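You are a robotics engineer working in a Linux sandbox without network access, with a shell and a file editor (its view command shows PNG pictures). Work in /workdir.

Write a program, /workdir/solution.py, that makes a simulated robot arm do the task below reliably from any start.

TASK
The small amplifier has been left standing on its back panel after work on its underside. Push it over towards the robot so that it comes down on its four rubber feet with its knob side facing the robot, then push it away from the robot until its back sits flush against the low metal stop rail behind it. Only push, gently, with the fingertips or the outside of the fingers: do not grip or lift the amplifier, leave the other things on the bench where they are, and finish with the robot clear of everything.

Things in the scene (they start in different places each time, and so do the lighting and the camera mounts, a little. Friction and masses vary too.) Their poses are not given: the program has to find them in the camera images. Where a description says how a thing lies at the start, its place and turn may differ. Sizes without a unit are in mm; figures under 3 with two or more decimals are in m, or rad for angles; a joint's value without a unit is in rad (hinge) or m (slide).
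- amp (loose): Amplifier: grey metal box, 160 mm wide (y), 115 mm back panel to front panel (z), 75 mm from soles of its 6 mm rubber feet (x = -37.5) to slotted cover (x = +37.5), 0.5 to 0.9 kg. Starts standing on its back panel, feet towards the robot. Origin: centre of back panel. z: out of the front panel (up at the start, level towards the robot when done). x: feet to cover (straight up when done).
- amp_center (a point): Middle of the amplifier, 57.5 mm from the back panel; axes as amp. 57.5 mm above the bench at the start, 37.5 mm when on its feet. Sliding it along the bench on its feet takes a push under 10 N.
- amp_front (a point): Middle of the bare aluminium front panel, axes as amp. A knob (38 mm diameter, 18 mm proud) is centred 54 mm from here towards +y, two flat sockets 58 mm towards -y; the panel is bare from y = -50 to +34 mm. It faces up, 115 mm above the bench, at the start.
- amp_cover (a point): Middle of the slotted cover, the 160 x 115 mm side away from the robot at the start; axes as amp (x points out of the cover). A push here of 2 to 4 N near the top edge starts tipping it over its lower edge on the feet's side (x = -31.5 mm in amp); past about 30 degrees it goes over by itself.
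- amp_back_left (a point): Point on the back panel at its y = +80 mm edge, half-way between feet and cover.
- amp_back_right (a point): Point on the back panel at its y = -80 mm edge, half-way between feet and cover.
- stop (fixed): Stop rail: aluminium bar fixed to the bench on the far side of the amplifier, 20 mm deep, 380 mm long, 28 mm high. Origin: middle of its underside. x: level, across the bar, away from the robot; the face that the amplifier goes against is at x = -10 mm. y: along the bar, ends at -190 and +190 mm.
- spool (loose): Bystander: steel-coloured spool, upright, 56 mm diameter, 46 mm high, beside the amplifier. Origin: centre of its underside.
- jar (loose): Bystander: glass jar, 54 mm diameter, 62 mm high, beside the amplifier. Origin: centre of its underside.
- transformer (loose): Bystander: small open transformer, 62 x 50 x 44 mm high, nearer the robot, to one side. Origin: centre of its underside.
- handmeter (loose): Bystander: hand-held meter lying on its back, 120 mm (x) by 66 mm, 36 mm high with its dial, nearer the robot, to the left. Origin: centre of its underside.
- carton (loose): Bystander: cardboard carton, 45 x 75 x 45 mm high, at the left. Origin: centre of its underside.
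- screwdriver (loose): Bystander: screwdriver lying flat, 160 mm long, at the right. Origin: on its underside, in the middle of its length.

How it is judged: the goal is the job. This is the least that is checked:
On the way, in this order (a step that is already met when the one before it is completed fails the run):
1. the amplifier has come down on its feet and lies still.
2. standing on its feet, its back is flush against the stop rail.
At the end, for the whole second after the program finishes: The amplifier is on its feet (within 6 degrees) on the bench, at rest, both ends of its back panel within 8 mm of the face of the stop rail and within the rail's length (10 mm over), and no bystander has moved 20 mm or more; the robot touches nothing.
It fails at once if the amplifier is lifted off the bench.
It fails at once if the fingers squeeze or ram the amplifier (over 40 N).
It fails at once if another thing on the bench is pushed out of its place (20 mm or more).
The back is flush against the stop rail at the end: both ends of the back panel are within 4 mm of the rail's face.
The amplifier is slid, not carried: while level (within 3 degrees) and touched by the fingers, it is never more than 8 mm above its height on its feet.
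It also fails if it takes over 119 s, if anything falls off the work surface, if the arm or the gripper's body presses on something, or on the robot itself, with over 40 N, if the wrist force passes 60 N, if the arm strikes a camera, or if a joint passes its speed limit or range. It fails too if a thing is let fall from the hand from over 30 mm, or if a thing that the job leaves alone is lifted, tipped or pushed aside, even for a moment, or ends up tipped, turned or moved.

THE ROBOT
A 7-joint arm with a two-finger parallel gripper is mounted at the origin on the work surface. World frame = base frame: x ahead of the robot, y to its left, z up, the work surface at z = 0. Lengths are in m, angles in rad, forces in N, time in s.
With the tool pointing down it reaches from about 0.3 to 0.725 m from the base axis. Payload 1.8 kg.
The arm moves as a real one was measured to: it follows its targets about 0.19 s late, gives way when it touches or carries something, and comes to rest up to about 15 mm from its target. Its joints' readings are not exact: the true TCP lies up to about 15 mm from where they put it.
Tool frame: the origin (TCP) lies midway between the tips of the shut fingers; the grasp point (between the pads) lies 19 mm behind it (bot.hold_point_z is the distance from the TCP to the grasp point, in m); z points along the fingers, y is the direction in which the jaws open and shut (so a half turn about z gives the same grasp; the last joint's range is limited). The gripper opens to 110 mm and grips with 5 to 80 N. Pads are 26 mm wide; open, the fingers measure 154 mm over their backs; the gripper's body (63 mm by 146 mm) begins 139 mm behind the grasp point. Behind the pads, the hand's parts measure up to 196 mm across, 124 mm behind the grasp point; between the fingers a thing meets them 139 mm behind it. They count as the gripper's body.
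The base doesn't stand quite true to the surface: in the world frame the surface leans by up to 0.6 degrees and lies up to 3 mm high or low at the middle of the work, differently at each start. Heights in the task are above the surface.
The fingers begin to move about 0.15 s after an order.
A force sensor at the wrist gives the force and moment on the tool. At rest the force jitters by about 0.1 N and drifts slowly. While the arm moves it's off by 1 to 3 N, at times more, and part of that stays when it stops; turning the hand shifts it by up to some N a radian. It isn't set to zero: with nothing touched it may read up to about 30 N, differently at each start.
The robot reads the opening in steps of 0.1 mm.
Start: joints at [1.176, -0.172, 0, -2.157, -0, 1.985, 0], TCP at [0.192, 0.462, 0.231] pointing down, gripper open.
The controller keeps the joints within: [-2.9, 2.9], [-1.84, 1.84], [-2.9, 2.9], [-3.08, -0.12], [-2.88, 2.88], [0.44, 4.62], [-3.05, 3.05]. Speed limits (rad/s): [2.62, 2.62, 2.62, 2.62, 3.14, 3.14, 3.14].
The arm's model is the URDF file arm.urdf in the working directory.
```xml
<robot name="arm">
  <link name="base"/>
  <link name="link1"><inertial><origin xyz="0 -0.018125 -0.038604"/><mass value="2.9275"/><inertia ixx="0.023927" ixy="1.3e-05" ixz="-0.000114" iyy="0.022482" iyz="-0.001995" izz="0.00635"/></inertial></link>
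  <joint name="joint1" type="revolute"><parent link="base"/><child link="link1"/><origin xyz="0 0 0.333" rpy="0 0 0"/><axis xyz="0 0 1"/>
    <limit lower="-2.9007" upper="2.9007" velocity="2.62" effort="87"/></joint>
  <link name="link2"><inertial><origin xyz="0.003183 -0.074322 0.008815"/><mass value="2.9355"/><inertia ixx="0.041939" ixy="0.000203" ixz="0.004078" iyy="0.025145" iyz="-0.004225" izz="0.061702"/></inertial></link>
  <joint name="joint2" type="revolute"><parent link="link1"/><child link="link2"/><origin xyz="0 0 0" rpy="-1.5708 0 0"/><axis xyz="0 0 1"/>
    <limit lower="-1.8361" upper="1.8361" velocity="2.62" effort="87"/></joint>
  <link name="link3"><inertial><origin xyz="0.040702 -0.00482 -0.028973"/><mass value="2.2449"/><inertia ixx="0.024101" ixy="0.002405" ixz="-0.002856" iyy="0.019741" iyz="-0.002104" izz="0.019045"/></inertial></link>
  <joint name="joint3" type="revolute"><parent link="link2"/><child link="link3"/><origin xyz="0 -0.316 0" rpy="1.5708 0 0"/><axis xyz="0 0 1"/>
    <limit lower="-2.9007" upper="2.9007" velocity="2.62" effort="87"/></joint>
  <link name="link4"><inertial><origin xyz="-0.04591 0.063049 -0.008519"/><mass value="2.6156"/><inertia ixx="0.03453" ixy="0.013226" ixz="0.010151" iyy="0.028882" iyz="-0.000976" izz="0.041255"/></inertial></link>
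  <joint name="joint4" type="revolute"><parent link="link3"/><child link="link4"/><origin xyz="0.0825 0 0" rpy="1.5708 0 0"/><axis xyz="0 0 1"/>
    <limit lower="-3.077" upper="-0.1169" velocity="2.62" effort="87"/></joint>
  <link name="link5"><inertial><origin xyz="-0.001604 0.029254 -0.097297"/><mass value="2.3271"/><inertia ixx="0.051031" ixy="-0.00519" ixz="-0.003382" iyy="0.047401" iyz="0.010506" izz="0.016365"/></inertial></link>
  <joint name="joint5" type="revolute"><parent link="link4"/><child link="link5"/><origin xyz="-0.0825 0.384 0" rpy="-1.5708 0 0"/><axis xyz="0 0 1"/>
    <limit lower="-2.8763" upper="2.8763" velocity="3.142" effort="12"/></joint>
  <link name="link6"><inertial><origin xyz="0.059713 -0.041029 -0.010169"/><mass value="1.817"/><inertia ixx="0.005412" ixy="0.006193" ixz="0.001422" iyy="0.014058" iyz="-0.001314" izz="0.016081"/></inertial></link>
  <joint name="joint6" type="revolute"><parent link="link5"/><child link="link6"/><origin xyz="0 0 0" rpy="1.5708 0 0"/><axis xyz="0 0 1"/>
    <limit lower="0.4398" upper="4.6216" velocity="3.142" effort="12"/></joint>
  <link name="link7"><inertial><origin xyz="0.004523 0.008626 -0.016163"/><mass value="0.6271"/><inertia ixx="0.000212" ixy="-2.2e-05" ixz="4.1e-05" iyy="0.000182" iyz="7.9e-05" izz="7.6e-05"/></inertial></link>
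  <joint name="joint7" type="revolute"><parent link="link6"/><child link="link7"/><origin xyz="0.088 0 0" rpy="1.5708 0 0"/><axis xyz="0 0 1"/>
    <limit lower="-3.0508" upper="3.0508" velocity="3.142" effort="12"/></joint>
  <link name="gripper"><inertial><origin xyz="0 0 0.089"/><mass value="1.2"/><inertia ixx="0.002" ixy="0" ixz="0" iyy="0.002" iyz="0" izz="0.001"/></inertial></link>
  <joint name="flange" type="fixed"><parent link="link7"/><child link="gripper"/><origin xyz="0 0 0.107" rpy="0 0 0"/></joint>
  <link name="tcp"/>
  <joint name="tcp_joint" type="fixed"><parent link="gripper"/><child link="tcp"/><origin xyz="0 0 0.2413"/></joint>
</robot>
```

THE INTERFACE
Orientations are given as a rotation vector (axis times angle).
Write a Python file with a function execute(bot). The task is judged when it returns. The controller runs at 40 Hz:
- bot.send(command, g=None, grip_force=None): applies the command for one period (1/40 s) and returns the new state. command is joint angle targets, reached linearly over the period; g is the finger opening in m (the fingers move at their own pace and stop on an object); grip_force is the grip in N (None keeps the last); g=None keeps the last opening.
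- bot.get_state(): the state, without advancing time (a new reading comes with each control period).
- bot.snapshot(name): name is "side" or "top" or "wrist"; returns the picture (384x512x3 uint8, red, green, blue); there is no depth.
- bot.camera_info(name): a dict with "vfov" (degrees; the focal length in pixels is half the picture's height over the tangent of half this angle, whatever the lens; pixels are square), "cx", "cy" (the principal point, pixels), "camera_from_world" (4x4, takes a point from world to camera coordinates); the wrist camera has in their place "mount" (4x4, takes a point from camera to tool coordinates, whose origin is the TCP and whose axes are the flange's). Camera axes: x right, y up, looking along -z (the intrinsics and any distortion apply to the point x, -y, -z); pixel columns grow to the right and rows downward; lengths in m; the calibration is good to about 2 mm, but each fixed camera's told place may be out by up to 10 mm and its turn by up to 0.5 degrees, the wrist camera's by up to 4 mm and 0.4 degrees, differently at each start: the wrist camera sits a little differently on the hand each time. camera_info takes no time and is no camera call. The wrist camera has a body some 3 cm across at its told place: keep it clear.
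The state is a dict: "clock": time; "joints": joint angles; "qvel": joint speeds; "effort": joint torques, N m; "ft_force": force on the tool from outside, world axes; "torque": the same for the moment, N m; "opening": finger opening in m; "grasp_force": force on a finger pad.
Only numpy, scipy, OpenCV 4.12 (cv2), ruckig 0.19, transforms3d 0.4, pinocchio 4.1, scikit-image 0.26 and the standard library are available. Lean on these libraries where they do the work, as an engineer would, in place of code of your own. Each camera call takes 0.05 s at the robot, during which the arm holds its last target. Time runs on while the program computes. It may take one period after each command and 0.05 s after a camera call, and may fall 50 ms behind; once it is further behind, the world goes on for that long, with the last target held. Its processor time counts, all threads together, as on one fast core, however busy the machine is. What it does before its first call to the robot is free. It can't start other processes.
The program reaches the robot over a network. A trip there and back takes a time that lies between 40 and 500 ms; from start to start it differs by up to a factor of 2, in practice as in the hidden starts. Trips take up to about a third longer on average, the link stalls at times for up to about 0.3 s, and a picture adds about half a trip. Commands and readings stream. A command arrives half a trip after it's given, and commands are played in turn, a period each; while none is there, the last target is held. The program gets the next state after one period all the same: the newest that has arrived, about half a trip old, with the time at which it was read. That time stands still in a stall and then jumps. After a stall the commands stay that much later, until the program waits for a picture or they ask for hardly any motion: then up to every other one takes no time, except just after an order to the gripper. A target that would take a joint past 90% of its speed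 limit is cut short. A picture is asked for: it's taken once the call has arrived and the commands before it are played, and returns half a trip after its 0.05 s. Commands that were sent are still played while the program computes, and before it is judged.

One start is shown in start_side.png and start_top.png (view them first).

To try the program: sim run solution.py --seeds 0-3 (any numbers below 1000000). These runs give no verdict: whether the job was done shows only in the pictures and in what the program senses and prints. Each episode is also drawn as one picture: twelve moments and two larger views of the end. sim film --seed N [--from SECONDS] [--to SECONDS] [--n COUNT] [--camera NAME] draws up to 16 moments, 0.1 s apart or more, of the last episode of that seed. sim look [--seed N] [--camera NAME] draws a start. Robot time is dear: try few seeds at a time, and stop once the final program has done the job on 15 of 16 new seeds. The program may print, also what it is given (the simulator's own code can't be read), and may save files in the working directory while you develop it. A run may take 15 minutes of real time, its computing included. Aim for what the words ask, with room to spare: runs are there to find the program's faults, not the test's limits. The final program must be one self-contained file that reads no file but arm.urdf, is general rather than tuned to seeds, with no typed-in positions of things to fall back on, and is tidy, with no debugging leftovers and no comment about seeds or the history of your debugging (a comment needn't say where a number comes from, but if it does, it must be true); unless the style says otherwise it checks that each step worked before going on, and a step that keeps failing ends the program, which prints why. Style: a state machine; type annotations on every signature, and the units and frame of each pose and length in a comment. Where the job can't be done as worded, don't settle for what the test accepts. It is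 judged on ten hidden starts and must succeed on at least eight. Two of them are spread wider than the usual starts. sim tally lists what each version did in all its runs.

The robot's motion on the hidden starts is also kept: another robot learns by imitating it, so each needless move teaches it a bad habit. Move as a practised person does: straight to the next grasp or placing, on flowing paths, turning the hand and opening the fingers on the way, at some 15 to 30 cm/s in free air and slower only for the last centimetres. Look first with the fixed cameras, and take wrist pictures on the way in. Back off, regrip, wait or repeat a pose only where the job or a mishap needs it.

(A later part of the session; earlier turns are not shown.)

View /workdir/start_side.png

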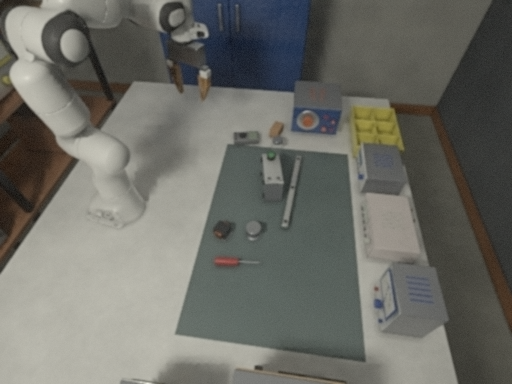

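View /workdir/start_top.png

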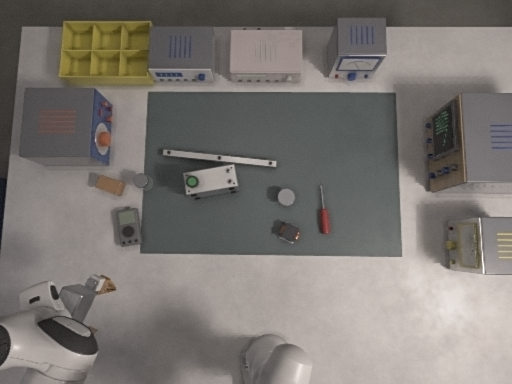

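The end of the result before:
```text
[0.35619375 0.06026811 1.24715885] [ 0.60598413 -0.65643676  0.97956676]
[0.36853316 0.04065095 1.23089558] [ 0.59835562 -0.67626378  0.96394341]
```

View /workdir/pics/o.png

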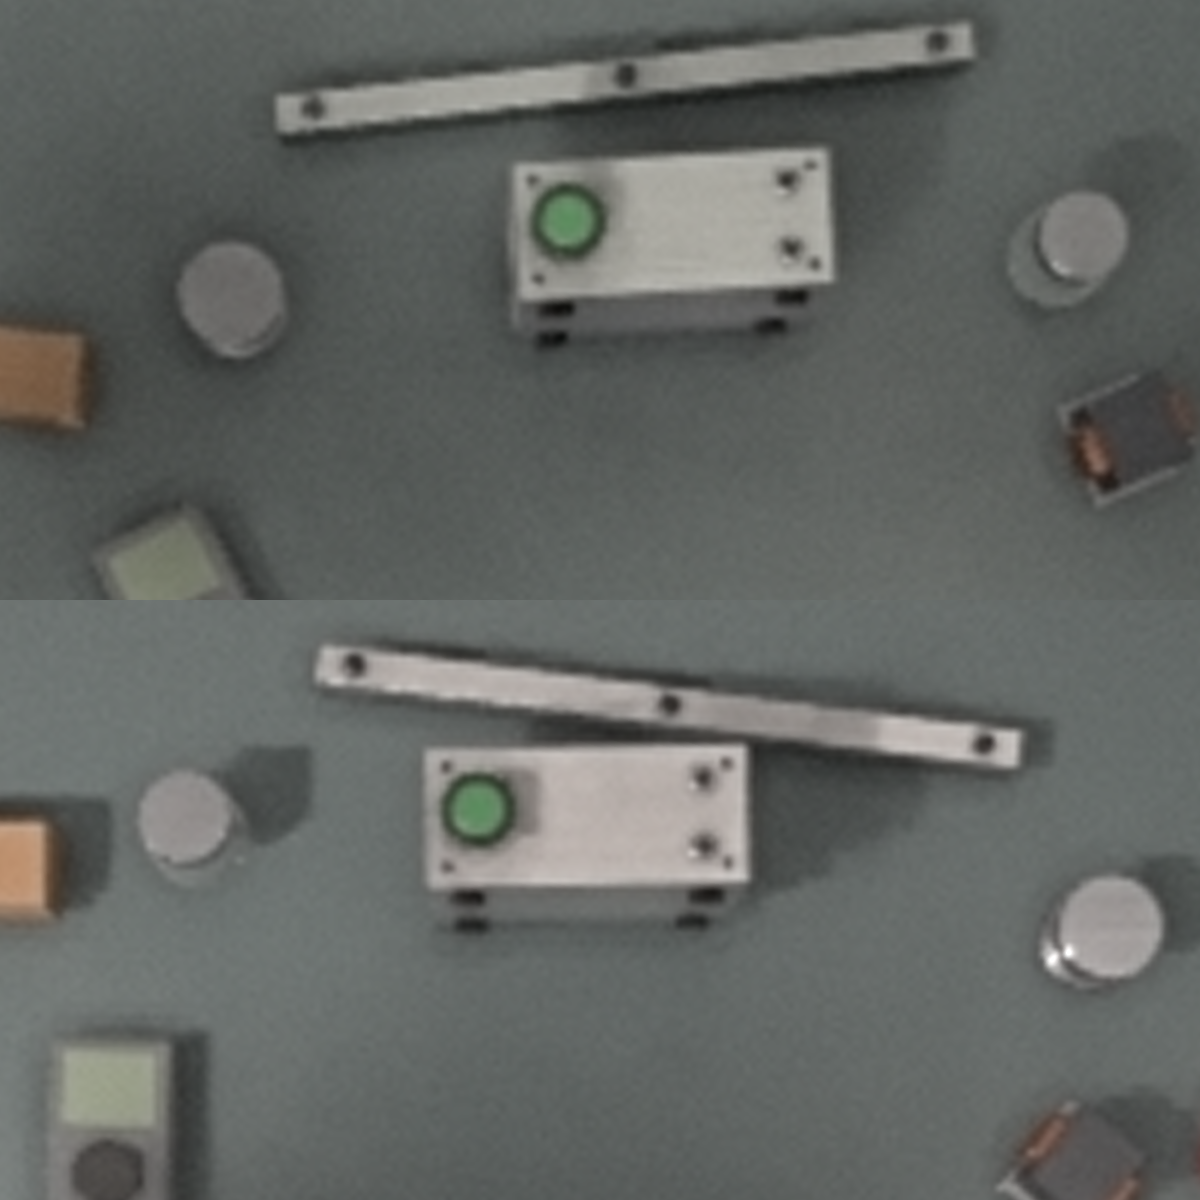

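```bash
cd /workdir; cat > dev/vis.py <<'E'
from __future__ import annotations
import math
from dataclasses import dataclass, replace
from typing import Any
import cv2
import numpy as np
from scipy.ndimage import map_coordinates
from scipy.optimize import least_squares
cv2.setNumThreads(1)

@dataclass(frozen=True)
class Place:
    x: float; y: float; z: float; yaw: float
    def at(self, ahead=0.0, left=0.0, up=0.0):
        c, s = math.cos(self.yaw), math.sin(self.yaw)
        return np.stack(np.broadcast_arrays(self.x + c*ahead - s*left, self.y + s*ahead + c*left, self.z + up), axis=-1)
    def moved(self, ahead=0.0, left=0.0, up=0.0):
        return Place(*self.at(ahead,left,up), self.yaw)

class Picture:
    def __init__(self, rgb, info, camera_from_world):
        f = rgb.shape[0]/2/math.tan(math.radians(info['vfov'])/2)
        K = np.array([[f,0,info['cx']],[0,f,info['cy']],[0,0,1]])
        self.P = K @ np.diag([1,-1,-1]) @ camera_from_world[:3]
        self.rgb = rgb.astype(np.float32)
        self.level = np.log(cv2.GaussianBlur(self.rgb[...,0],(0,0),0.7)+10)
    def project(self, pts):
        h = pts @ self.P[:,:3].T + self.P[:,3]
        return h[...,:2]/h[...,2:]
    def plan(self, layer, centre, half, res):
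        nr, nc = half
        o = centre.at(-nr*res,-nc*res)
        A = np.zeros((4,3)); A[:3,0]=centre.at(0,res)-centre.at(); A[:3,1]=centre.at(res,0)-centre.at(); A[:3,2]=o; A[3,2]=1
        return cv2.warpPerspective(layer,self.P@A,(2*nc+1,2*nr+1),flags=cv2.INTER_LINEAR|cv2.WARP_INVERSE_MAP,borderMode=cv2.BORDER_REPLICATE)
    def sample(self, layer, pts):
        uv=self.project(pts)
        return map_coordinates(layer,[uv[...,1],uv[...,0]],order=1,mode='nearest')

def search(pic, layer, size, guess, reach, turn, res, clip=0.12, bonus=None):
    hr,hc = round(size[0]/2/res), round(size[1]/2/res)
    nr,nc = round(reach[0]/res), round(reach[1]/res)
    best=(-9,guess)
    step=2*res/size[1]*1.5
    for dy in np.linspace(-turn,turn,2*math.ceil(turn/step)+1):
        c=replace(guess,yaw=guess.yaw+dy)
        im=pic.plan(layer,c,(nr+hr,nc+hc),res)
        gr=cv2.blur(np.clip(cv2.Sobel(im,-1,0,1,ksize=1)/clip,-1,1),(2*hc-1,1))
        gc=cv2.blur(np.clip(cv2.Sobel(im,-1,1,0,ksize=1)/clip,-1,1),(1,2*hr-1))
        def w(a,dr,dc): return a[hr+dr:hr+dr+2*nr+1, hc+dc:hc+dc+2*nc+1]
        sc=(np.minimum(w(gr,-hr,0),-w(gr,hr,0))*2+np.minimum(w(gc,0,-hc),-w(gc,0,hc)))/3
        sc=(sc+(w(gr,-hr,0)-w(gr,hr,0)+w(gc,0,-hc)-w(gc,0,hc))/4)/2
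        r,k=np.unravel_index(np.argmax(sc),sc.shape)
        if sc[r,k]>best[0]: best=(sc[r,k],c.moved((r-nr)*res,(k-nc)*res))
    return best

def refine(pic, layer, size, place, band, free_z):
    pts=[];nrm=[]
    for ax in (0,1):
        n=max(3,round(size[1-ax]/0.006))
        for sg in (-1,1):
            p=np.zeros((n,2));p[:,ax]=sg*size[ax]/2;p[:,1-ax]=np.linspace(-1,1,n)*(size[1-ax]/2-0.005)
            d=np.zeros((n,2));d[:,ax]=sg
            pts.append(p);nrm.append(d)
    pts=np.vstack(pts);nrm=np.vstack(nrm)
    for b in (band,band/2):
        offs=np.linspace(-b,b,41)
        g=pts[:,None]+nrm[:,None]*offs[:,None]
        prof=pic.sample(layer,place.at(g[...,0],g[...,1]))
        drop=prof[:,:-4]-prof[:,4:]
        k=drop.argmax(1); ok=(k>0)&(k<drop.shape[1]-1)&(drop.max(1)>0.01)
        wgt=np.clip(drop-0.7*drop.max(1,keepdims=True),0,None)*(abs(np.arange(drop.shape[1])-k[:,None])<8)+1e-12
        e=pts+nrm*((wgt*offs[2:-2]).sum(1)/wgt.sum(1))[:,None]
        uv=pic.project(place.at(e[:,0],e[:,1]))[ok]
        a=pts[ok]; t=a+0.01*nrm[ok][:,::-1]
        def mk(v): return Place(v[0],v[1],v[3] if free_z else place.z,v[2])
        def res(v):
            p=mk(v); A=pic.project(p.at(*a.T)); T=pic.project(p.at(*t.T))-A
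            D=uv-A
            return (T[:,0]*D[:,1]-T[:,1]*D[:,0])/np.linalg.norm(T,axis=1)
        s=least_squares(res,[place.x,place.y,place.yaw]+[place.z]*free_z,loss='cauchy',f_scale=0.5,x_scale=0.01,max_nfev=20)
        place=mk(s.x)
    return place,(abs(s.fun)<1).sum()/len(pts),np.median(abs(s.fun))
E
cat > dev/t1.py <<'E'
import sys;sys.path.insert(0,'dev')
from vis import *
import pickle,glob,time
ds=[pickle.load(open(f,'rb')) for f in sorted(glob.glob('data/p0_*'))]
info=ds[1]['top_info']
ims=[(d['top'],d['top_info']) for d in ds]+[(cv2.imread(f'pics/look_{i}.png')[...,::-1],info) for i in range(1,25)]+[(cv2.imread('start_top.png')[...,::-1],info)]
for im,inf in ims:
    t=time.process_time()
    p=Picture(im,inf,inf['camera_from_world'])
    s,a=search(p,p.level,(.069,.16),Place(.52,0,.115,0),(.22,.35),.8,.003)
    a,f,m=refine(p,p.level,(.069,.16),a,.008,False)
    s2,r=search(p,p.level,(.02,.38),Place(a.x+.12,a.y,.028,0),(.1,.15),.45,.003)
    r,f2,m2=refine(p,p.level,(.02,.38),r,.008,False)
    k=p.sample(p.rgb[...,1]-(p.rgb[...,0]+p.rgb[...,2])/2,a.at(0,.054,.018)[None])
    c,sn=math.cos(r.yaw),math.sin(r.yaw);d=a.at()-r.at()
    print(f'{s:.2f} {f:.2f} {m:.2f} amp {a.x:.3f} {a.y:.3f} {math.degrees(a.yaw):.1f} k{k[0]:.0f}| {s2:.2f} {f2:.2f} {m2:.2f} rail {r.x:.3f} {r.y:.3f} {math.degrees(r.yaw):.1f} rel {c*d[0]+sn*d[1]:.3f} {-sn*d[0]+c*d[1]:.3f} {math.degrees(a.yaw-r.yaw):.1f}  t={time.process_time()-t:.2f}')
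E
python dev/t1.py
```

```text
1.00 0.99 0.19 amp 0.609 -0.036 3.6 k46| 0.98 0.98 0.19 rail 0.706 -0.018 6.1 rel -0.099 -0.007 -2.5  t=0.21
1.00 1.00 0.36 amp 0.612 0.007 1.0 k46| 0.98 0.98 0.21 rail 0.690 -0.040 -7.1 rel -0.084 0.036 8.1  t=0.17
0.98 1.00 0.16 amp 0.610 -0.003 -22.7 k34| 0.96 0.97 0.11 rail 0.696 -0.027 -7.5 rel -0.089 0.012 -15.2  t=0.10
1.00 1.00 0.15 amp 0.606 -0.020 -12.5 k53| 0.96 0.98 0.11 rail 0.716 -0.014 -0.6 rel -0.110 -0.007 -11.9  t=0.11
0.99 0.95 0.23 amp 0.632 -0.087 -18.4 k36| 0.97 0.97 0.20 rail 0.720 -0.086 -7.1 rel -0.087 -0.012 -11.2  t=0.14
0.98 1.00 0.13 amp 0.593 0.112 -18.4 k44| 0.97 1.00 0.13 rail 0.703 0.119 -3.2 rel -0.110 -0.013 -15.1  t=0.12
0.97 0.96 0.22 amp 0.584 0.053 -8.5 k28| 0.96 1.00 0.23 rail 0.662 0.038 -2.9 rel -0.079 0.011 -5.7  t=0.12
1.00 0.97 0.23 amp 0.565 0.045 5.7 k48| 0.98 0.98 0.32 rail 0.660 0.001 -5.7 rel -0.099 0.035 11.3  t=0.12
1.00 0.97 0.25 amp 0.613 0.052 -3.7 k38| 0.99 0.94 0.24 rail 0.695 0.068 1.5 rel -0.082 -0.014 -5.2  t=0.11
0.99 1.00 0.16 amp 0.545 -0.093 19.2 k49| 0.96 0.97 0.12 rail 0.632 -0.126 4.6 rel -0.085 0.040 14.6  t=0.12
1.00 0.97 0.31 amp 0.574 -0.155 5.1 k33| 0.98 0.98 0.15 rail 0.673 -0.137 -7.4 rel -0.096 -0.031 12.5  t=0.13
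1.00 1.00 0.27 amp 0.528 0.069 -19.3 k49| 0.98 0.96 0.21 rail 0.627 0.014 -6.4 rel -0.104 0.043 -12.9  t=0.13
1.00 1.00 0.12 amp 0.533 0.075 -18.7 k44| 0.99 1.00 0.13 rail 0.635 0.093 -5.7 rel -0.100 -0.028 -13.0  t=0.12
1.00 1.00 0.15 amp 0.531 0.147 -20.2 k34| 0.98 0.99 0.15 rail 0.639 0.102 -3.3 rel -0.110 0.039 -16.9  t=0.11
1.00 0.97 0.15 amp 0.630 0.032 11.0 k37| 0.98 0.95 0.30 rail 0.723 0.032 3.2 rel -0.092 0.004 7.9  t=0.12
1.00 1.00 0.24 amp 0.569 -0.053 -13.1 k33| 1.00 0.95 0.17 rail 0.664 -0.032 -7.7 rel -0.091 -0.033 -5.4  t=0.11
1.00 1.00 0.22 amp 0.522 -0.023 10.8 k39| 0.99 0.99 0.17 rail 0.611 0.015 -1.4 rel -0.088 -0.040 12.2  t=0.11
1.00 0.90 0.17 amp 0.521 -0.131 1.1 k43| 0.97 1.00 0.14 rail 0.629 -0.127 -3.5 rel -0.107 -0.010 4.6  t=0.09
0.90 0.88 0.30 amp 0.592 0.080 -4.9 k41| 0.98 0.95 0.17 rail 0.670 0.065 -7.6 rel -0.079 0.005 2.8  t=0.10
1.00 1.00 0.22 amp 0.524 -0.003 -5.6 k31| 1.00 0.98 0.10 rail 0.622 -0.035 -6.7 rel -0.101 0.020 1.1  t=0.10
1.00 0.97 0.27 amp 0.568 0.035 16.3 k40| 0.98 0.98 0.38 rail 0.668 0.076 -0.3 rel -0.100 -0.042 16.6  t=0.09
0.99 1.00 0.15 amp 0.616 0.007 -19.0 k27| 0.98 0.98 0.15 rail 0.701 -0.040 -5.7 rel -0.089 0.038 -13.3  t=0.09
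1.00 0.99 0.30 amp 0.557 -0.017 13.9 k48| 0.99 0.97 0.26 rail 0.653 -0.060 2.3 rel -0.095 0.047 11.6  t=0.10
1.00 0.97 0.26 amp 0.598 -0.031 -17.6 k38| 0.99 0.93 0.46 rail 0.682 -0.074 -7.1 rel -0.089 0.032 -10.6  t=0.10
1.00 1.00 0.09 amp 0.544 0.039 -16.3 k42| 0.98 0.99 0.22 rail 0.635 0.030 -2.1 rel -0.092 0.005 -14.2  t=0.09
1.00 1.00 0.26 amp 0.532 -0.166 9.4 k35| 0.99 0.95 0.09 rail 0.641 -0.147 -0.6 rel -0.110 -0.020 10.0  t=0.10
0.99 0.99 0.25 amp 0.547 0.160 9.5 k36| 1.00 0.98 0.13 rail 0.630 0.135 -6.7 rel -0.085 0.015 16.2  t=0.09
```

```bash
cd /workdir; cat > dev/rec.py <<'E'

_execute = execute
class _Rec:
    def __init__(s,b): s.b=b; s.log=[]; s.pics=[]; s.hold_point_z=b.hold_point_z
    def send(s,q,g=None,grip_force=None):
        st=s.b.send(q,g,grip_force); s.log.append((np.array(q),st)); return st
    def get_state(s): return s.b.get_state()
    def camera_info(s,n): return s.b.camera_info(n)
    def snapshot(s,n):
        a=s.b.get_state(); im=s.b.snapshot(n); s.pics.append((n,im,s.b.camera_info(n),a,s.b.get_state(),len(s.log))); return im
def execute(bot):
    import pickle,time
    r=_Rec(bot)
    try: _execute(r)
    finally:
        tag=str(time.time_ns())[5:14]
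        print('rec',tag)
        pickle.dump((r.log,r.pics),open(f'/workdir/data/r_{tag}.pkl','wb'))
E
cat > dev/mot.py <<'E'
import pinocchio as pin
DT=1/40
class Kin:
    def __init__(s):
        s.m=pin.buildModelFromUrdf('arm.urdf'); s.d=s.m.createData(); s.f=s.m.getFrameId('tcp')
    def fk(s,q):
        pin.framesForwardKinematics(s.m,s.d,np.asarray(q)); return s.d.oMf[s.f].homogeneous.copy()
    def ik(s,pose,q):
        R=pin.rpy.rpyToMatrix(0,-pose[4],pose[3])@np.diag([1.,-1,-1]); q=q.copy()
        for i in range(30):
            T=s.fk(q); e=np.r_[pose[:3]-T[:3,3],pin.log3(R@T[:3,:3].T)]
            if np.linalg.norm(e)<1e-5: break
            J=pin.computeFrameJacobian(s.m,s.d,q,s.f,pin.LOCAL_WORLD_ALIGNED); J[:,2]=0
            q+=J.T@np.linalg.solve(J@J.T+1e-5*np.eye(6),e)
        return q
def bez(*P):
    P=np.array(P,float); t=np.linspace(0,1,60)[:,None]; n=len(P)-1
    return sum(math.comb(n,i)*t**i*(1-t)**(n-i)*P[i] for i in range(n+1))
def timed(legs,acc=0.6):
    P=np.vstack([l[0] for l in legs]); V=np.concatenate([np.full(len(l[0]),l[1]) for l in legs])
    ds=np.linalg.norm(np.diff(P[:,:3],axis=0),axis=1); keep=np.r_[True,ds>1e-6]; P=P[keep];V=V[keep];ds=ds[keep[1:]]
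    V[0]=V[-1]=0
    for i in range(len(ds)): V[i+1]=min(V[i+1],math.sqrt(V[i]**2+2*acc*ds[i]))
    for i in reversed(range(len(ds))): V[i]=min(V[i],math.sqrt(V[i+1]**2+2*acc*ds[i]))
    t=np.r_[0,np.cumsum(2*ds/(V[1:]+V[:-1]))]; tt=np.arange(0,t[-1]+DT,DT)
    w=np.hanning(13)[1:-1];w/=w.sum()
    return np.stack([np.convolve(np.pad(np.interp(tt,t,c),10,mode='edge'),w,'valid') for c in P.T],1)
E
cat > dev/p1body.py <<'E'
LEAN=math.radians(10)
def execute(bot):
    k=Kin(); st=bot.get_state(); S={'q':st['joints'].copy()}
    def play(tr,g=None,stop=None):
        for p in tr:
            S['q']=k.ik(p,S['q']); S['p']=p; st=bot.send(S['q'],g)
            if stop and stop(st): break
    def hold(t):
        for i in range(int(t/DT)): bot.send(S['q'])
    def pose(pl,a,l,u): return np.r_[pl.at(a,l,u),pl.yaw,LEAN]
    def wrist():
        im=bot.snapshot('wrist'); inf=bot.camera_info('wrist'); T=k.fk(bot.get_state()['joints'])@inf['mount']
        return Picture(im,inf,np.linalg.inv(T))
    inf=bot.camera_info('top'); p=Picture(bot.snapshot('top'),inf,inf['camera_from_world'])
    s,a=search(p,p.level,(.069,.16),Place(.55,0,.115,0),(.2,.35),.8,.003)
    a,f,m=refine(p,p.level,(.069,.16),a,.008,False)
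    s2,r=search(p,p.level,(.02,.38),Place(a.x+.12,a.y,.028,0),(.1,.15),.45,.003)
    r,f2,m2=refine(p,p.level,(.02,.38),r,.008,False)
    print(a,r)
    T=k.fk(S['q']); p0=np.r_[T[:3,3],math.atan2(T[1,0],T[0,0]),0]
    v=pose(a,-.05,0,.07)
    play(timed([(bez(p0,v),.28)]),.04); hold(.8)
    p=wrist()
    s,a2=search(p,p.level,(.069,.16),a,(.04,.04),.1,.002)
    a2,f,m=refine(p,p.level,(.069,.16),a2,.008,True); print(s,f,m,a2)
    d=a2.at()-a.at()
    s,r2=search(p,p.level,(.02,.38),Place(*(r.at()+d),r.yaw),(.03,.03),.1,.002)
    r2,f,m=refine(p,p.level,(.02,.38),r2,.008,False); print(s,f,m,r2)
    a=a2; piv=a.moved(-.0345,0,-.115)
    def arc(th): return pose(piv,.069*math.cos(th)-.093*math.sin(th)+.013,0,.069*math.sin(th)+.093*math.cos(th))
    b=pose(piv,.069+.013+.02,0,.097)
    A=np.array([arc(t) for t in np.linspace(0,.7,40)])
    v2=pose(piv,-.15,0,.16)
    play(timed([(bez(v,pose(piv,.09,0,.19),pose(piv,.125,0,.18),pose(piv,.125,0,.095),b),.18),(bez(b,A[0]),.04),(A,.06),(bez(A[-1],A[-1]+(A[-1]-A[-2])*20,v2),.15)]))
    hold(.8); wrist(); bot.snapshot('top'); bot.snapshot('side')
    st=pose(piv,-.121-.013-.025,-.004,.028)
    play(timed([(bez(v2,pose(piv,-.18,0,.14),pose(piv,-.18,0,.028),st),.15)]));hold(.6); wrist()
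    f0=bot.get_state()['ft_force']
    back=piv.moved(-.006); n=r2.at(1)-r2.at(); gap=(r2.at(-.01)-back.at())@n
    tr=[]; c=back.at(-.025); 
    for s in np.arange(-.025,gap+.04,.001):
        yaw=r2.yaw+(a.yaw-r2.yaw)*(1-np.clip(s/(gap*.85),0,1)); pl=Place(*c,yaw); tr.append(pose(pl,-.128,-.004,.028)); c=pl.at(.001)
    tr=np.array(tr); print('gap',gap)
    play(timed([(tr[:-55],.05),(tr[-55:],.008)]),stop=lambda s:-(s['ft_force']-f0)@n>17)
    hold(.8); wrist()
    e=S['p']; u=e.copy();u[:3]-=n*.04; w=u.copy();w[2]+=.13
    play(timed([(bez(e,u,w),.15)]));hold(.8);wrist();bot.snapshot('top');bot.snapshot('side')
E
cat dev/vis.py dev/mot.py > dev/lib.py; cat dev/lib.py dev/p1body.py dev/rec.py > dev/probe1.py
cat > dev/t2.py <<'E'
import sys;sys.path.insert(0,'dev')
from lib import *
k=Kin();np.set_printoptions(precision=2,suppress=True)
for p in [(.25,0,.028,0),(.28,0,.028,0),(.28,.15,.028,-.5),(.32,0,.028,.4),(.74,0,.19,0),(.74,.2,.19,-.4),(.76,.2,.17,0.4),(.78,.0,.17,0.)]:
    q=k.ik(np.r_[p,.175],np.array([0,.2,0,-2.1,0,2.3,0]));print(p,q,k.fk(q)[:3,3])
E
python dev/t2.py; sim run dev/probe1.py --seeds 0
```

```text
(0.25, 0, 0.028, 0) [-0.   -1.03  0.   -3.38 -0.    2.52 -0.  ] [ 0.25 -0.    0.03]
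(0.28, 0, 0.028, 0) [-0.   -0.77  0.   -3.28 -0.    2.69 -0.  ] [ 0.28 -0.    0.03]
(0.28, 0.15, 0.028, -0.5) [ 0.58 -0.46  0.   -3.06 -0.33  2.65  1.37] [0.28 0.15 0.03]
(0.32, 0, 0.028, 0.4) [-0.03 -0.52  0.   -3.13  0.2   2.76 -0.61] [ 0.32 -0.    0.03]
(0.74, 0, 0.19, 0) [ 0.    0.43  0.   -1.53 -0.    2.13  0.  ] [0.74 0.   0.19]
(0.74, 0.2, 0.19, -0.4) [ 0.31  0.57  0.   -1.29 -0.12  1.99  0.75] [0.74 0.2  0.19]
(0.76, 0.2, 0.17, 0.4) [ 0.25  0.61  0.   -1.29  0.03  2.07 -0.17] [0.76 0.2  0.17]
(0.78, 0.0, 0.17, 0.0) [ 0.    0.59  0.   -1.33 -0.    2.09 -0.  ] [0.78 0.   0.17]
seed 0: ran (30.67 s, 0.23 s of it while the program computed)
  peaks (forces smoothed over 0.04 s; joint_speed as a share of its limit): {'wrist_N': 21.66, 'joint_speed': 0.24}
  printed:
    Place(x=np.float64(0.612022455192308), y=np.float64(0.006550916310920915), z=np.float64(0.115), yaw=np.float64(0.017788710976843577)) Place(x=np.float64(0.6904639382922327), y=np.float64(-0.039500132089146066), z=np.float64(0.028), yaw=np.float64(-0.12359590831851147))
    0.5696734 0.7051282051282052 0.1255052017334083 Place(x=np.float64(0.6143769312120239), y=np.float64(0.02434537192892171), z=np.float64(0.13111253875605844), yaw=np.float64(0.036262318711341994))
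    1.0 0.9696969696969697 0.37999849003375497 Place(x=np.float64(0.6957741599216387), y=np.float64(-0.04783738446162102), z=np.float64(0.04411253875605843), yaw=np.float64(-0.10816941367821514))
    gap 0.1187925509272981
    rec 157675838
seed 0 drawn, picture: /workdir/pics/film_3_0.png
1 run
```

View /workdir/pics/film_3_0.png

```bash
cd /workdir; cat > dev/show.py <<'E'
import sys;sys.path.insert(0,'dev')
from lib import *
import pickle
log,pics=pickle.load(open(f'data/r_{sys.argv[1]}.pkl','rb'))
ims=[p[1][...,::-1] for p in pics]
while len(ims)%3: ims.append(ims[0]*0)
cv2.imwrite('pics/s.png',np.vstack([np.hstack(ims[i:i+3]) for i in range(0,len(ims),3)]))
k=Kin();np.set_printoptions(precision=1,suppress=True,linewidth=200)
f0=log[0][1]['ft_force'];step=int(sys.argv[2]) if len(sys.argv)>2 else 0
pi={p[5]:p[0] for p in pics}
if step:
  for i,(q,s) in enumerate(log):
    if i in pi: print('pic',pi[i])
    if i%step==0:
        c=k.fk(q)[:3,3]*1e3;m=k.fk(s['joints'])[:3,3]*1e3
        print(i,f"{s['clock']:.2f}",c,m-c,s['ft_force']-f0,(s['joints']-q)*1e3)
E
python dev/show.py 157675838 10; sim tally
```

View /workdir/pics/s.png

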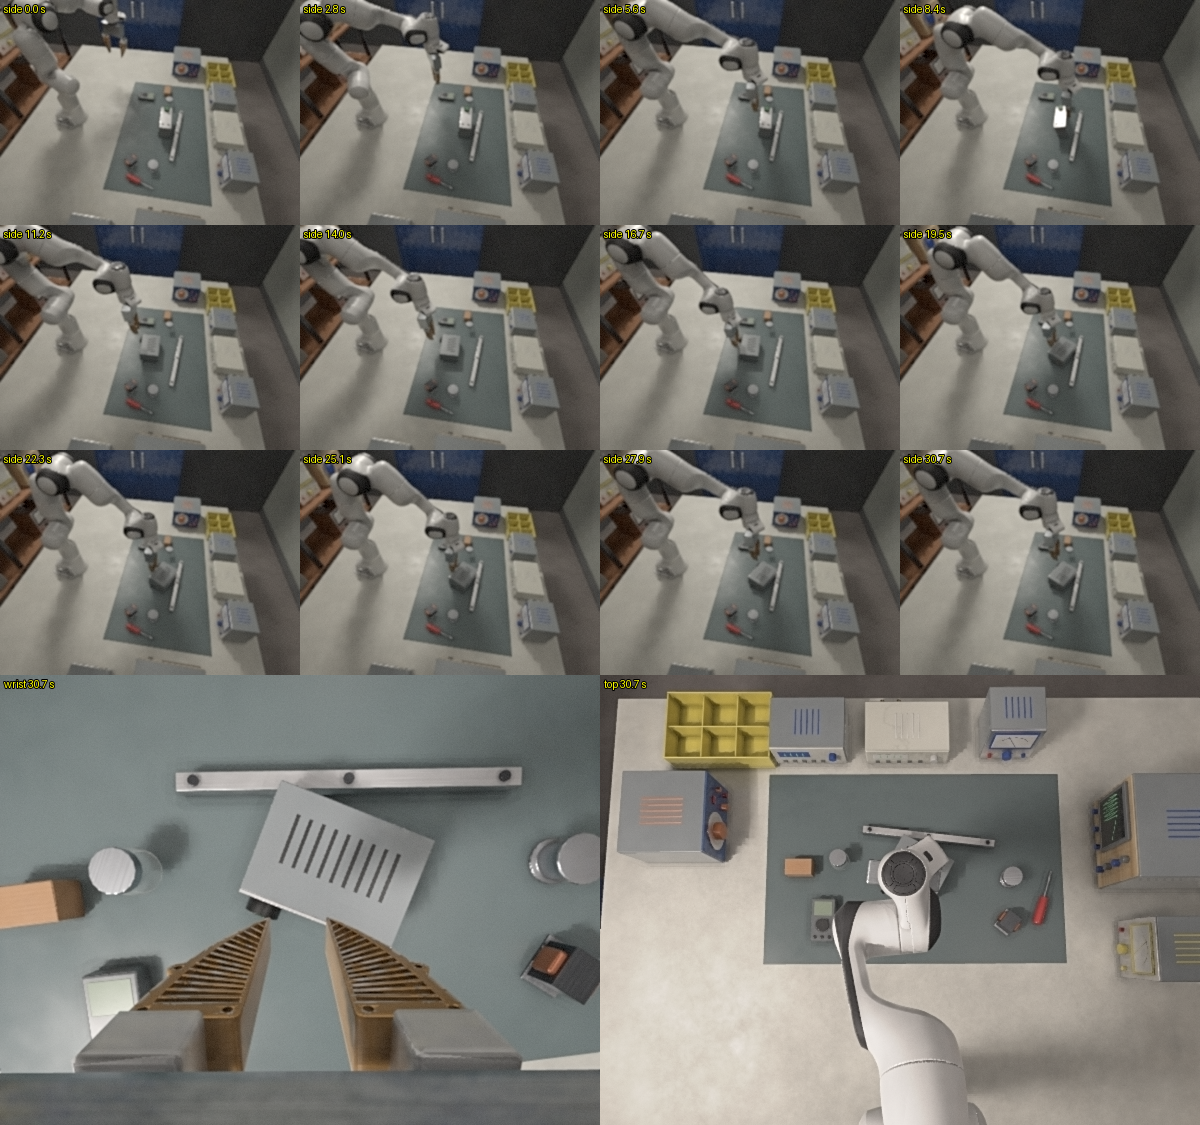

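```text
pic top
0 0.63 [191.8 460.4 230.1] [ 0.  0. -0.] [0. 0. 0.] [-0.   2.  -0.   2.6 -0.  -2.5 -0. ]
10 0.89 [196.3 454.9 229.5] [-4.5  5.5  0.5] [ 0.1 -0.   0.2] [12.7 13.8 -0.  17.  -0.  -7.3 -1.4]
20 1.13 [219.  427.  226.8] [-27.2  33.4   3.3] [0.1 0.2 0.2] [ 79.1  69.8  -0.   84.6   0.1 -29.6  -6. ]
30 1.39 [260.8 375.7 221.7] [-69.2  83.1   6.7] [-0.6  0.6 -0.1] [211.2 155.5  -0.  182.8   0.1 -65.4  -3.9]
40 1.64 [304.9 321.6 216.3] [-101.6  124.1    7.8] [-0.1  1.1  0.7] [331.5 206.5  -0.4 238.3  -0.6 -99.6  11.3]
50 1.89 [348.9 267.4 211. ] [-107.7  137.3    9.2] [1.9 0.6 0.1] [ 386.1  171.9   -5.6  206.    -2.8 -114.4   33.9]
60 2.14 [393.  213.3 205.6] [-106.4  134.6   11. ] [ 1.9 -0.   0.2] [ 396.7   81.3  -10.4  124.9   -6.  -123.    55.5]
70 2.39 [437.1 159.2 200.2] [-108.5  133.5   11.3] [ 2.9 -1.8 -0.1] [ 391.7  -16.9  -10.6   38.    -9.2 -130.7   55.3]
80 2.64 [481.1 105.1 194.9] [-109.8  132.8   11. ] [ 4.7 -1.8  0.2] [ 368.  -105.7  -10.6  -44.2  -10.7 -133.9   32.1]
90 2.89 [524.6  51.7 189.6] [-112.2  130.3   13.7] [ 5.2 -3.7  1.6] [ 329.3 -194.8  -10.6 -128.6   -8.4 -129.8   -6.5]
100 3.13 [553.9  15.6 186. ] [-104.3  113.    11.1] [ 5.3 -4.   0.9] [ 260.6 -232.5  -10.6 -186.3   -3.8  -97.2  -37.9]
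110 3.39 [561.9   5.8 185. ] [-69.7  67.5   6.4] [ 5.5 -5.2  1.4] [ 147.5 -173.9  -10.6 -154.    -2.   -51.5  -46.7]
120 3.64 [562.    5.7 185. ] [-32.1  20.5   1.2] [ 6.4 -6.6  0.3] [ 49.8 -81.  -10.6 -79.2  -2.  -18.3 -37. ]
130 3.89 [562.    5.7 185. ] [-13.1   0.3  -3.6] [ 7.2 -6.6  0.9] [ 11.6 -22.6 -10.6 -29.3  -2.   -8.1 -21.1]
140 4.14 [562.    5.7 185. ] [-9.3 -0.9 -3.7] [ 6.6 -6.2  1.3] [  9.3 -11.8 -10.6 -17.8  -2.   -7.9 -13. ]
pic wrist
150 5.19 [562.6   5.8 185.1] [-9.5 -1.  -3.4] [ 6.6 -6.1  1.2] [  9.2 -13.3 -10.6 -19.   -2.   -7.5 -11.7]
160 5.44 [577.8   8.6 187.9] [-24.7  -3.9  -6.2] [ 6.5 -6.   1.3] [  4.3 -54.6 -10.6 -74.3  -1.4   6.4 -14.4]
170 5.69 [619.   15.9 192.8] [-65.9 -11.2 -11.2] [ 6.6 -6.1  1.2] [  -6.9 -169.4  -10.6 -227.6   -0.3   45.   -19.9]
180 5.93 [662.6  22.8 187.6] [-105.3  -17.9   -3.6] [ 6.4 -6.2  1.3] [ -15.8 -296.9  -10.4 -378.5    0.4   73.5  -23.3]
190 6.19 [692.   26.7 157. ] [-103.9  -18.1   35.4] [ 6. -7.  2.] [ -19.7 -351.2   -4.5 -376.7    0.7   40.1  -22.1]
200 6.43 [689.5  27.1 118.6] [-58.2 -11.5  75.4] [ 6.2 -6.1  1.8] [ -13.1 -269.    -1.7 -178.4    0.8  -68.5  -18.1]
210 6.69 [676.6  26.6 112.1] [-5.2 -4.8 63.2] [ 8.6 -5.8  2.7] [  -5.5  -99.6   -1.5   23.8    0.9 -108.6  -15.4]
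220 6.94 [666.8  26.2 110.1] [16.1 -2.8 21.9] [ 6.9 -6.   1. ] [ -3.7  27.6  -1.5 107.3   0.9 -93.2 -15. ]
230 7.19 [656.1  25.9 113.1] [23.  -2.6 -7.7] [ 6.6 -5.8  0.9] [ -3.7  89.4  -1.5 119.9   0.9 -52.3 -15.1]
240 7.44 [643.   25.4 120.4] [ 30.4  -2.3 -17.7] [ 6.7 -6.   0.9] [ -3.8 121.9  -1.5 136.5   0.9 -34.9 -15.1]
250 7.68 [629.1  24.9 126. ] [ 35.6  -2.1 -22.4] [ 8.4 -5.7  0.1] [ -3.8 141.   -1.5 146.2   1.  -23.7 -14.8]
260 7.94 [614.6  24.4 129.8] [ 41.5  -1.8 -20.2] [ 8.1 -5.9  0.5] [ -3.9 150.1  -1.5 158.2   0.9 -21.  -13.6]
270 8.19 [599.8  23.8 131.7] [ 43.1  -1.7 -14.3] [ 8.  -5.7  0.9] [ -4.  146.1  -1.5 163.6   1.  -29.6 -13.8]
280 8.44 [584.1  23.2 131.7] [43.5 -1.6 -8.6] [ 7.3 -6.   1.4] [ -3.9 141.   -1.5 168.3   1.1 -41.5 -13.9]
290 8.68 [552.9  22.1 135.2] [59.1 -0.8 -8.8] [ 7.  -6.1  1.4] [ -3.9 187.7  -1.5 219.4   1.1 -48.5 -14.2]
300 8.94 [516.7  20.8 144.5] [ 77.6  -0.1 -18. ] [ 6.1 -6.4  1.2] [ -4.2 261.4  -1.5 268.5   1.2 -28.8 -14.6]
310 9.18 [481.1  19.5 156.4] [ 93.    0.5 -31.1] [ 7.2 -6.4  1.3] [ -4.6 337.6  -1.6 295.2   1.2  17.1 -14.9]
320 9.44 [446.7  18.3 169.4] [ 93.4   0.6 -37.4] [ 6.5 -5.7  1.8] [ -5.  365.8  -1.5 269.3   1.3  70.2 -15.3]
330 9.68 [430.6  17.7 175.9] [ 78.3   0.1 -31.2] [ 7.1 -6.4  1.5] [ -5.2 308.6  -1.5 197.9   1.2 100.5 -15.5]
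340 9.94 [430.   17.7 176.1] [ 43.3  -1.  -18.4] [ 6.4 -5.7  0.8] [ -5.3 176.4  -1.5 100.6   1.3  71.3 -15.5]
350 10.19 [430.   17.7 176.1] [13.9 -2.  -5.5] [ 5.8 -5.6  2. ] [ -5.2  55.9  -1.6  29.5   1.2  26.5 -15.5]
360 10.43 [430.   17.7 176.1] [ 4.9 -2.3 -1.5] [ 6.5 -6.   1.8] [ -5.2  11.6  -1.5   1.7   1.3  17.9 -15.5]
pic side
370 12.73 [430.   17.7 176.1] [ 3.6 -2.3 -2.7] [ 6.6 -6.   1.5] [ -5.2  10.7  -1.5  -1.4   1.3  17.9 -15.5]
380 12.97 [423.2  17.4 168.8] [10.3 -2.1  4.6] [ 6.7 -5.9  1.5] [ -5.3  24.1  -1.5  29.    1.3   0.8 -15.6]
390 13.23 [410.6  16.8 136.6] [22.9 -1.5 36.8] [ 6.8 -6.   1.5] [ -5.1  14.5  -1.5 112.3   1.4 -92.  -15.6]
400 13.48 [406.5  16.2  99.5] [25.1 -1.  71.9] [ 6.5 -5.7  2.1] [  -4.   -53.8   -1.5  165.9    1.3 -218.   -14.4]
410 13.73 [409.7  15.2  62.5] [ 6.4 -0.5 88.9] [ 6.9 -5.9  1.8] [  -0.8 -172.5   -1.5  138.7    0.4 -330.9  -10.5]
420 13.98 [420.2  13.5  44.4] [-16.6   0.8  74. ] [ 5.9 -6.1  2.4] [   4.5 -249.7   -1.5   28.7   -2.2 -291.6   -3. ]
430 14.23 [421.1  13.3  44.1] [-19.9   0.8  39.2] [ 5.9 -6.1  1.3] [   4.9 -180.1   -1.5  -27.1   -2.4 -159.    -2.4]
440 14.48 [421.1  13.3  44.1] [-14.9   1.    7.4] [ 6.4 -5.9  1. ] [  5.  -65.9  -1.5 -33.6  -2.4 -39.9  -2.4]
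450 14.73 [421.1  13.3  44.1] [-10.5   1.1  -3.4] [ 6.7 -6.1  0.9] [  4.9 -11.8  -1.5 -15.9  -2.4 -12.3  -2.4]
pic wrist
460 15.68 [424.4  13.4  44.1] [-10.9   1.1  -1.9] [ 6.8 -6.2  1.3] [  4.9 -19.8  -1.5 -20.5  -2.3 -12.1  -2.4]
470 15.93 [436.5  13.9  44.1] [-23.1   0.6  -1.9] [ 6.8 -6.1  1.4] [  4.8 -55.4  -1.6 -58.2  -2.3  -9.9  -2.7]
480 16.18 [449.   14.9  44.1] [-35.1  -0.4  -1.6] [ 6.4 -6.4  1.2] [  3.1 -90.5  -1.5 -96.2   0.6  -6.4 -11.3]
490 16.43 [461.2  17.4  44.1] [-39.7  -2.6   1.2] [ 6.1 -6.4  1.4] [  -2.5 -114.    -1.5 -117.6   11.6   -1.5  -44.3]
500 16.67 [473.5  19.8  44.1] [-41.6  -4.6   1. ] [-1.2 -5.8  8. ] [  -7.6 -116.    -1.5 -125.    22.1    4.4  -76.3]
510 16.93 [485.8  21.9  44.1] [-50.9  -6.4  -1. ] [ 0.2 -5.5  4.3] [ -11.5 -129.6   -1.4 -147.9   31.8    6.3  -99.4]
520 17.18 [498.2  23.8  44.1] [-50.4  -5.9  -1.1] [-0.1 -5.1  4.6] [ -11.4 -125.9   -0.7 -150.    40.7   14.  -104.1]
530 17.43 [510.5  25.5  44.1] [-49.8  -4.7  -1. ] [ 0.2 -5.7  4. ] [  -9.5 -122.2   -0.  -150.2   42.8   18.8 -102.2]
540 17.68 [523.   26.9  44.1] [-50.2  -3.7  -1. ] [ 0.2 -5.   4.1] [  -7.8 -121.2    0.6 -153.1   42.    23.   -99.3]
550 17.93 [535.4  28.2  44.1] [-49.6  -2.5  -0.9] [ 1.  -5.2  4.6] [  -6.1 -118.2    1.2 -153.2   40.5   26.7  -94.8]
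560 18.18 [547.4  29.   44.1] [-49.   -1.3  -0.8] [ 0.8 -5.9  3.5] [  -4.1 -115.5    1.7 -153.2   38.2   30.   -87.9]
570 18.43 [551.5  28.7  44.1] [-40.2   0.7  -0.8] [ 1.  -5.6  4.4] [  -0.7  -93.     2.  -124.8   31.    23.9  -61.1]
580 18.68 [553.4  28.5  44.1] [-29.4   2.4  -0.7] [ 1.1 -5.3  3.8] [  1.9 -66.    2.3 -89.1  24.6  15.1 -35.4]
590 18.93 [555.4  28.3  44.1] [-23.9   3.   -0.8] [ 1.3 -6.4  3.7] [  2.7 -49.9   2.3 -65.9  22.7   3.8 -19.2]
600 19.18 [557.4  28.   44.1] [-24.3   3.3  -0.9] [-0.3 -6.3  5.5] [  3.3 -49.9   2.3 -65.4  22.2   1.6 -14.8]
610 19.43 [559.4  27.8  44.1] [-25.    3.5  -0.9] [-0.5 -6.6  5.1] [  3.9 -50.9   2.3 -66.5  21.6   0.5 -12.3]
620 19.68 [561.4  27.6  44.1] [-25.1   3.8  -0.8] [ 0.2 -6.6  4.7] [  4.5 -51.2   2.3 -67.   21.1   0.8 -10.3]
630 19.93 [563.4  27.4  44.1] [-25.1   4.2  -0.9] [-0.4 -7.   5.5] [  5.1 -51.1   2.3 -67.2  20.7   1.3  -8.6]
640 20.18 [565.4  27.2  44.1] [-25.3   4.5  -0.9] [-0.2 -7.1  5.6] [  5.6 -51.3   2.3 -67.7  20.2   1.2  -7.1]
650 20.43 [567.4  27.   44.1] [-26.6   4.6  -0.9] [-1.1 -7.1  5.7] [  6.2 -53.2   2.3 -69.1  19.7  -2.2  -5.3]
660 20.68 [569.3  26.7  44.1] [-28.6   4.8  -0.9] [-1.8 -6.8  6. ] [  6.7 -56.3   2.3 -72.   19.2  -5.7  -3.5]
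670 20.93 [571.3  26.5  44.1] [-30.6   4.9  -0.9] [-3.  -6.5  6.5] [  7.3 -59.1   2.3 -74.9  18.7  -9.1  -1.7]
680 21.18 [573.3  26.3  44.1] [-32.5   5.   -0.9] [-3.7 -5.9  7. ] [  7.8 -62.1   2.3 -77.4  18.3 -13.    0. ]
690 21.43 [575.3  26.1  44.1] [-34.5   5.2  -0.9] [-4.5 -5.7  7.3] [  8.4 -64.9   2.3 -80.1  17.8 -16.7   1.8]
700 21.68 [577.3  25.9  44.1] [-36.4   5.3  -0.9] [-5.1 -5.4  7.4] [  9.  -67.8   2.3 -82.8  17.3 -20.3   3.6]
710 21.93 [579.3  25.7  44.1] [-38.4   5.4  -1. ] [-6.  -5.1  8.4] [  9.4 -70.6   2.3 -85.4  16.9 -24.1   5.4]
720 22.18 [581.3  25.4  44.1] [-40.3   5.5  -1. ] [-7.  -5.1  8.5] [ 10.  -73.3   2.3 -88.2  16.4 -27.6   7.1]
730 22.43 [583.3  25.2  44.1] [-42.3   5.6  -1. ] [-7.6 -4.4  9. ] [ 10.5 -76.1   2.3 -90.7  16.  -31.6   8.9]
740 22.68 [585.3  25.   44.1] [-44.3   5.8  -1. ] [-8.5 -4.9  9.1] [ 11.  -78.9   2.3 -93.4  15.5 -35.1  10.7]
750 22.93 [587.2  24.8  44.1] [-46.2   5.9  -1. ] [-9.2 -4.7  9.6] [ 11.6 -81.5   2.3 -95.9  15.1 -38.9  12.5]
760 23.18 [589.2  24.6  44.1] [-48.2   6.1  -1. ] [-10.2  -4.5   9.9] [ 12.1 -84.2   2.3 -98.5  14.6 -42.9  14.3]
770 23.43 [590.4  24.5  44.1] [-49.4   6.1  -1.1] [-10.5  -4.8  10.2] [ 12.4 -85.    2.3 -98.3  14.4 -47.3  15.7]
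780 23.68 [590.4  24.5  44.1] [-49.4   6.   -1.1] [-11.8  -4.4  10.8] [ 12.4 -82.8   2.3 -93.7  14.4 -53.6  16.6]
790 23.93 [590.4  24.5  44.1] [-49.3   5.9  -1.1] [-12.   -4.8  10.8] [ 12.4 -80.7   2.3 -89.4  14.4 -59.4  17.4]
pic wrist
800 24.86 [590.4  24.5  44.1] [-49.4   5.9  -1.1] [-11.9  -4.7  10.7] [ 12.4 -80.2   2.3 -88.4  14.4 -60.9  17.8]
810 25.12 [583.2  25.2  45.9] [-42.1   5.1  -2.9] [-12.1  -4.9  10.8] [ 10.4 -59.2   2.3 -63.4  15.6 -64.8  14.6]
820 25.37 [562.9  27.4  70.8] [-21.9   2.9 -27.8] [-12.1  -4.7  10.7] [  3.5  41.2   2.3  -4.3  13.6 -23.3  10.7]
830 25.62 [554.4  28.4 107.2] [-13.4   2.  -64.2] [-11.5  -4.8  10.6] [ -0.7 131.9   2.3  -0.8   7.4  63.8  14.5]
840 25.87 [551.3  28.7 144.5] [-10.4   1.4 -99.8] [-0.1 -8.3 -1.3] [ -3.3 196.    2.  -30.1   2.  159.7  19.5]
850 26.12 [550.7  28.8 171.1] [  -5.4    0.9 -105.5] [ 3.8 -7.9 -1.7] [ -4.3 189.3   1.5 -63.5  -1.5 208.9  18.7]
860 26.37 [550.7  28.8 174.1] [  2.1   0.9 -60. ] [ 7.  -8.3  2. ] [ -3.7  98.1   1.8 -55.7  -1.7 149.4  17.5]
870 26.62 [550.7  28.8 174.1] [  3.7  -0.3 -16.7] [ 6.3 -7.1  2.5] [ -3.7  23.5   1.8 -25.   -1.7  60.6  14.7]
880 26.87 [550.7  28.8 174.1] [ 2.3 -0.9 -3.7] [ 6.5 -7.7  2. ] [ -3.7   0.6   1.8 -15.3  -1.7  29.9  13.5]
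890 26.92 [550.7  28.8 174.1] [ 2.  -0.9 -3.8] [ 6.7 -7.5  1.4] [ -3.7   0.6   1.8 -15.3  -1.7  29.   13.5]
version 1, dev/probe0.py: 2 runs, on seeds 0-1; peak wrist force 0 N, highest fall 0 mm, largest shift of a thing to be left alone 0 mm
version 2, dev/probe1.py: 1 runs, on seeds 0; peak wrist force 22 N, highest fall 0 mm, largest shift of a thing to be left alone 0 mm
The program as it stands hasn't run.
```

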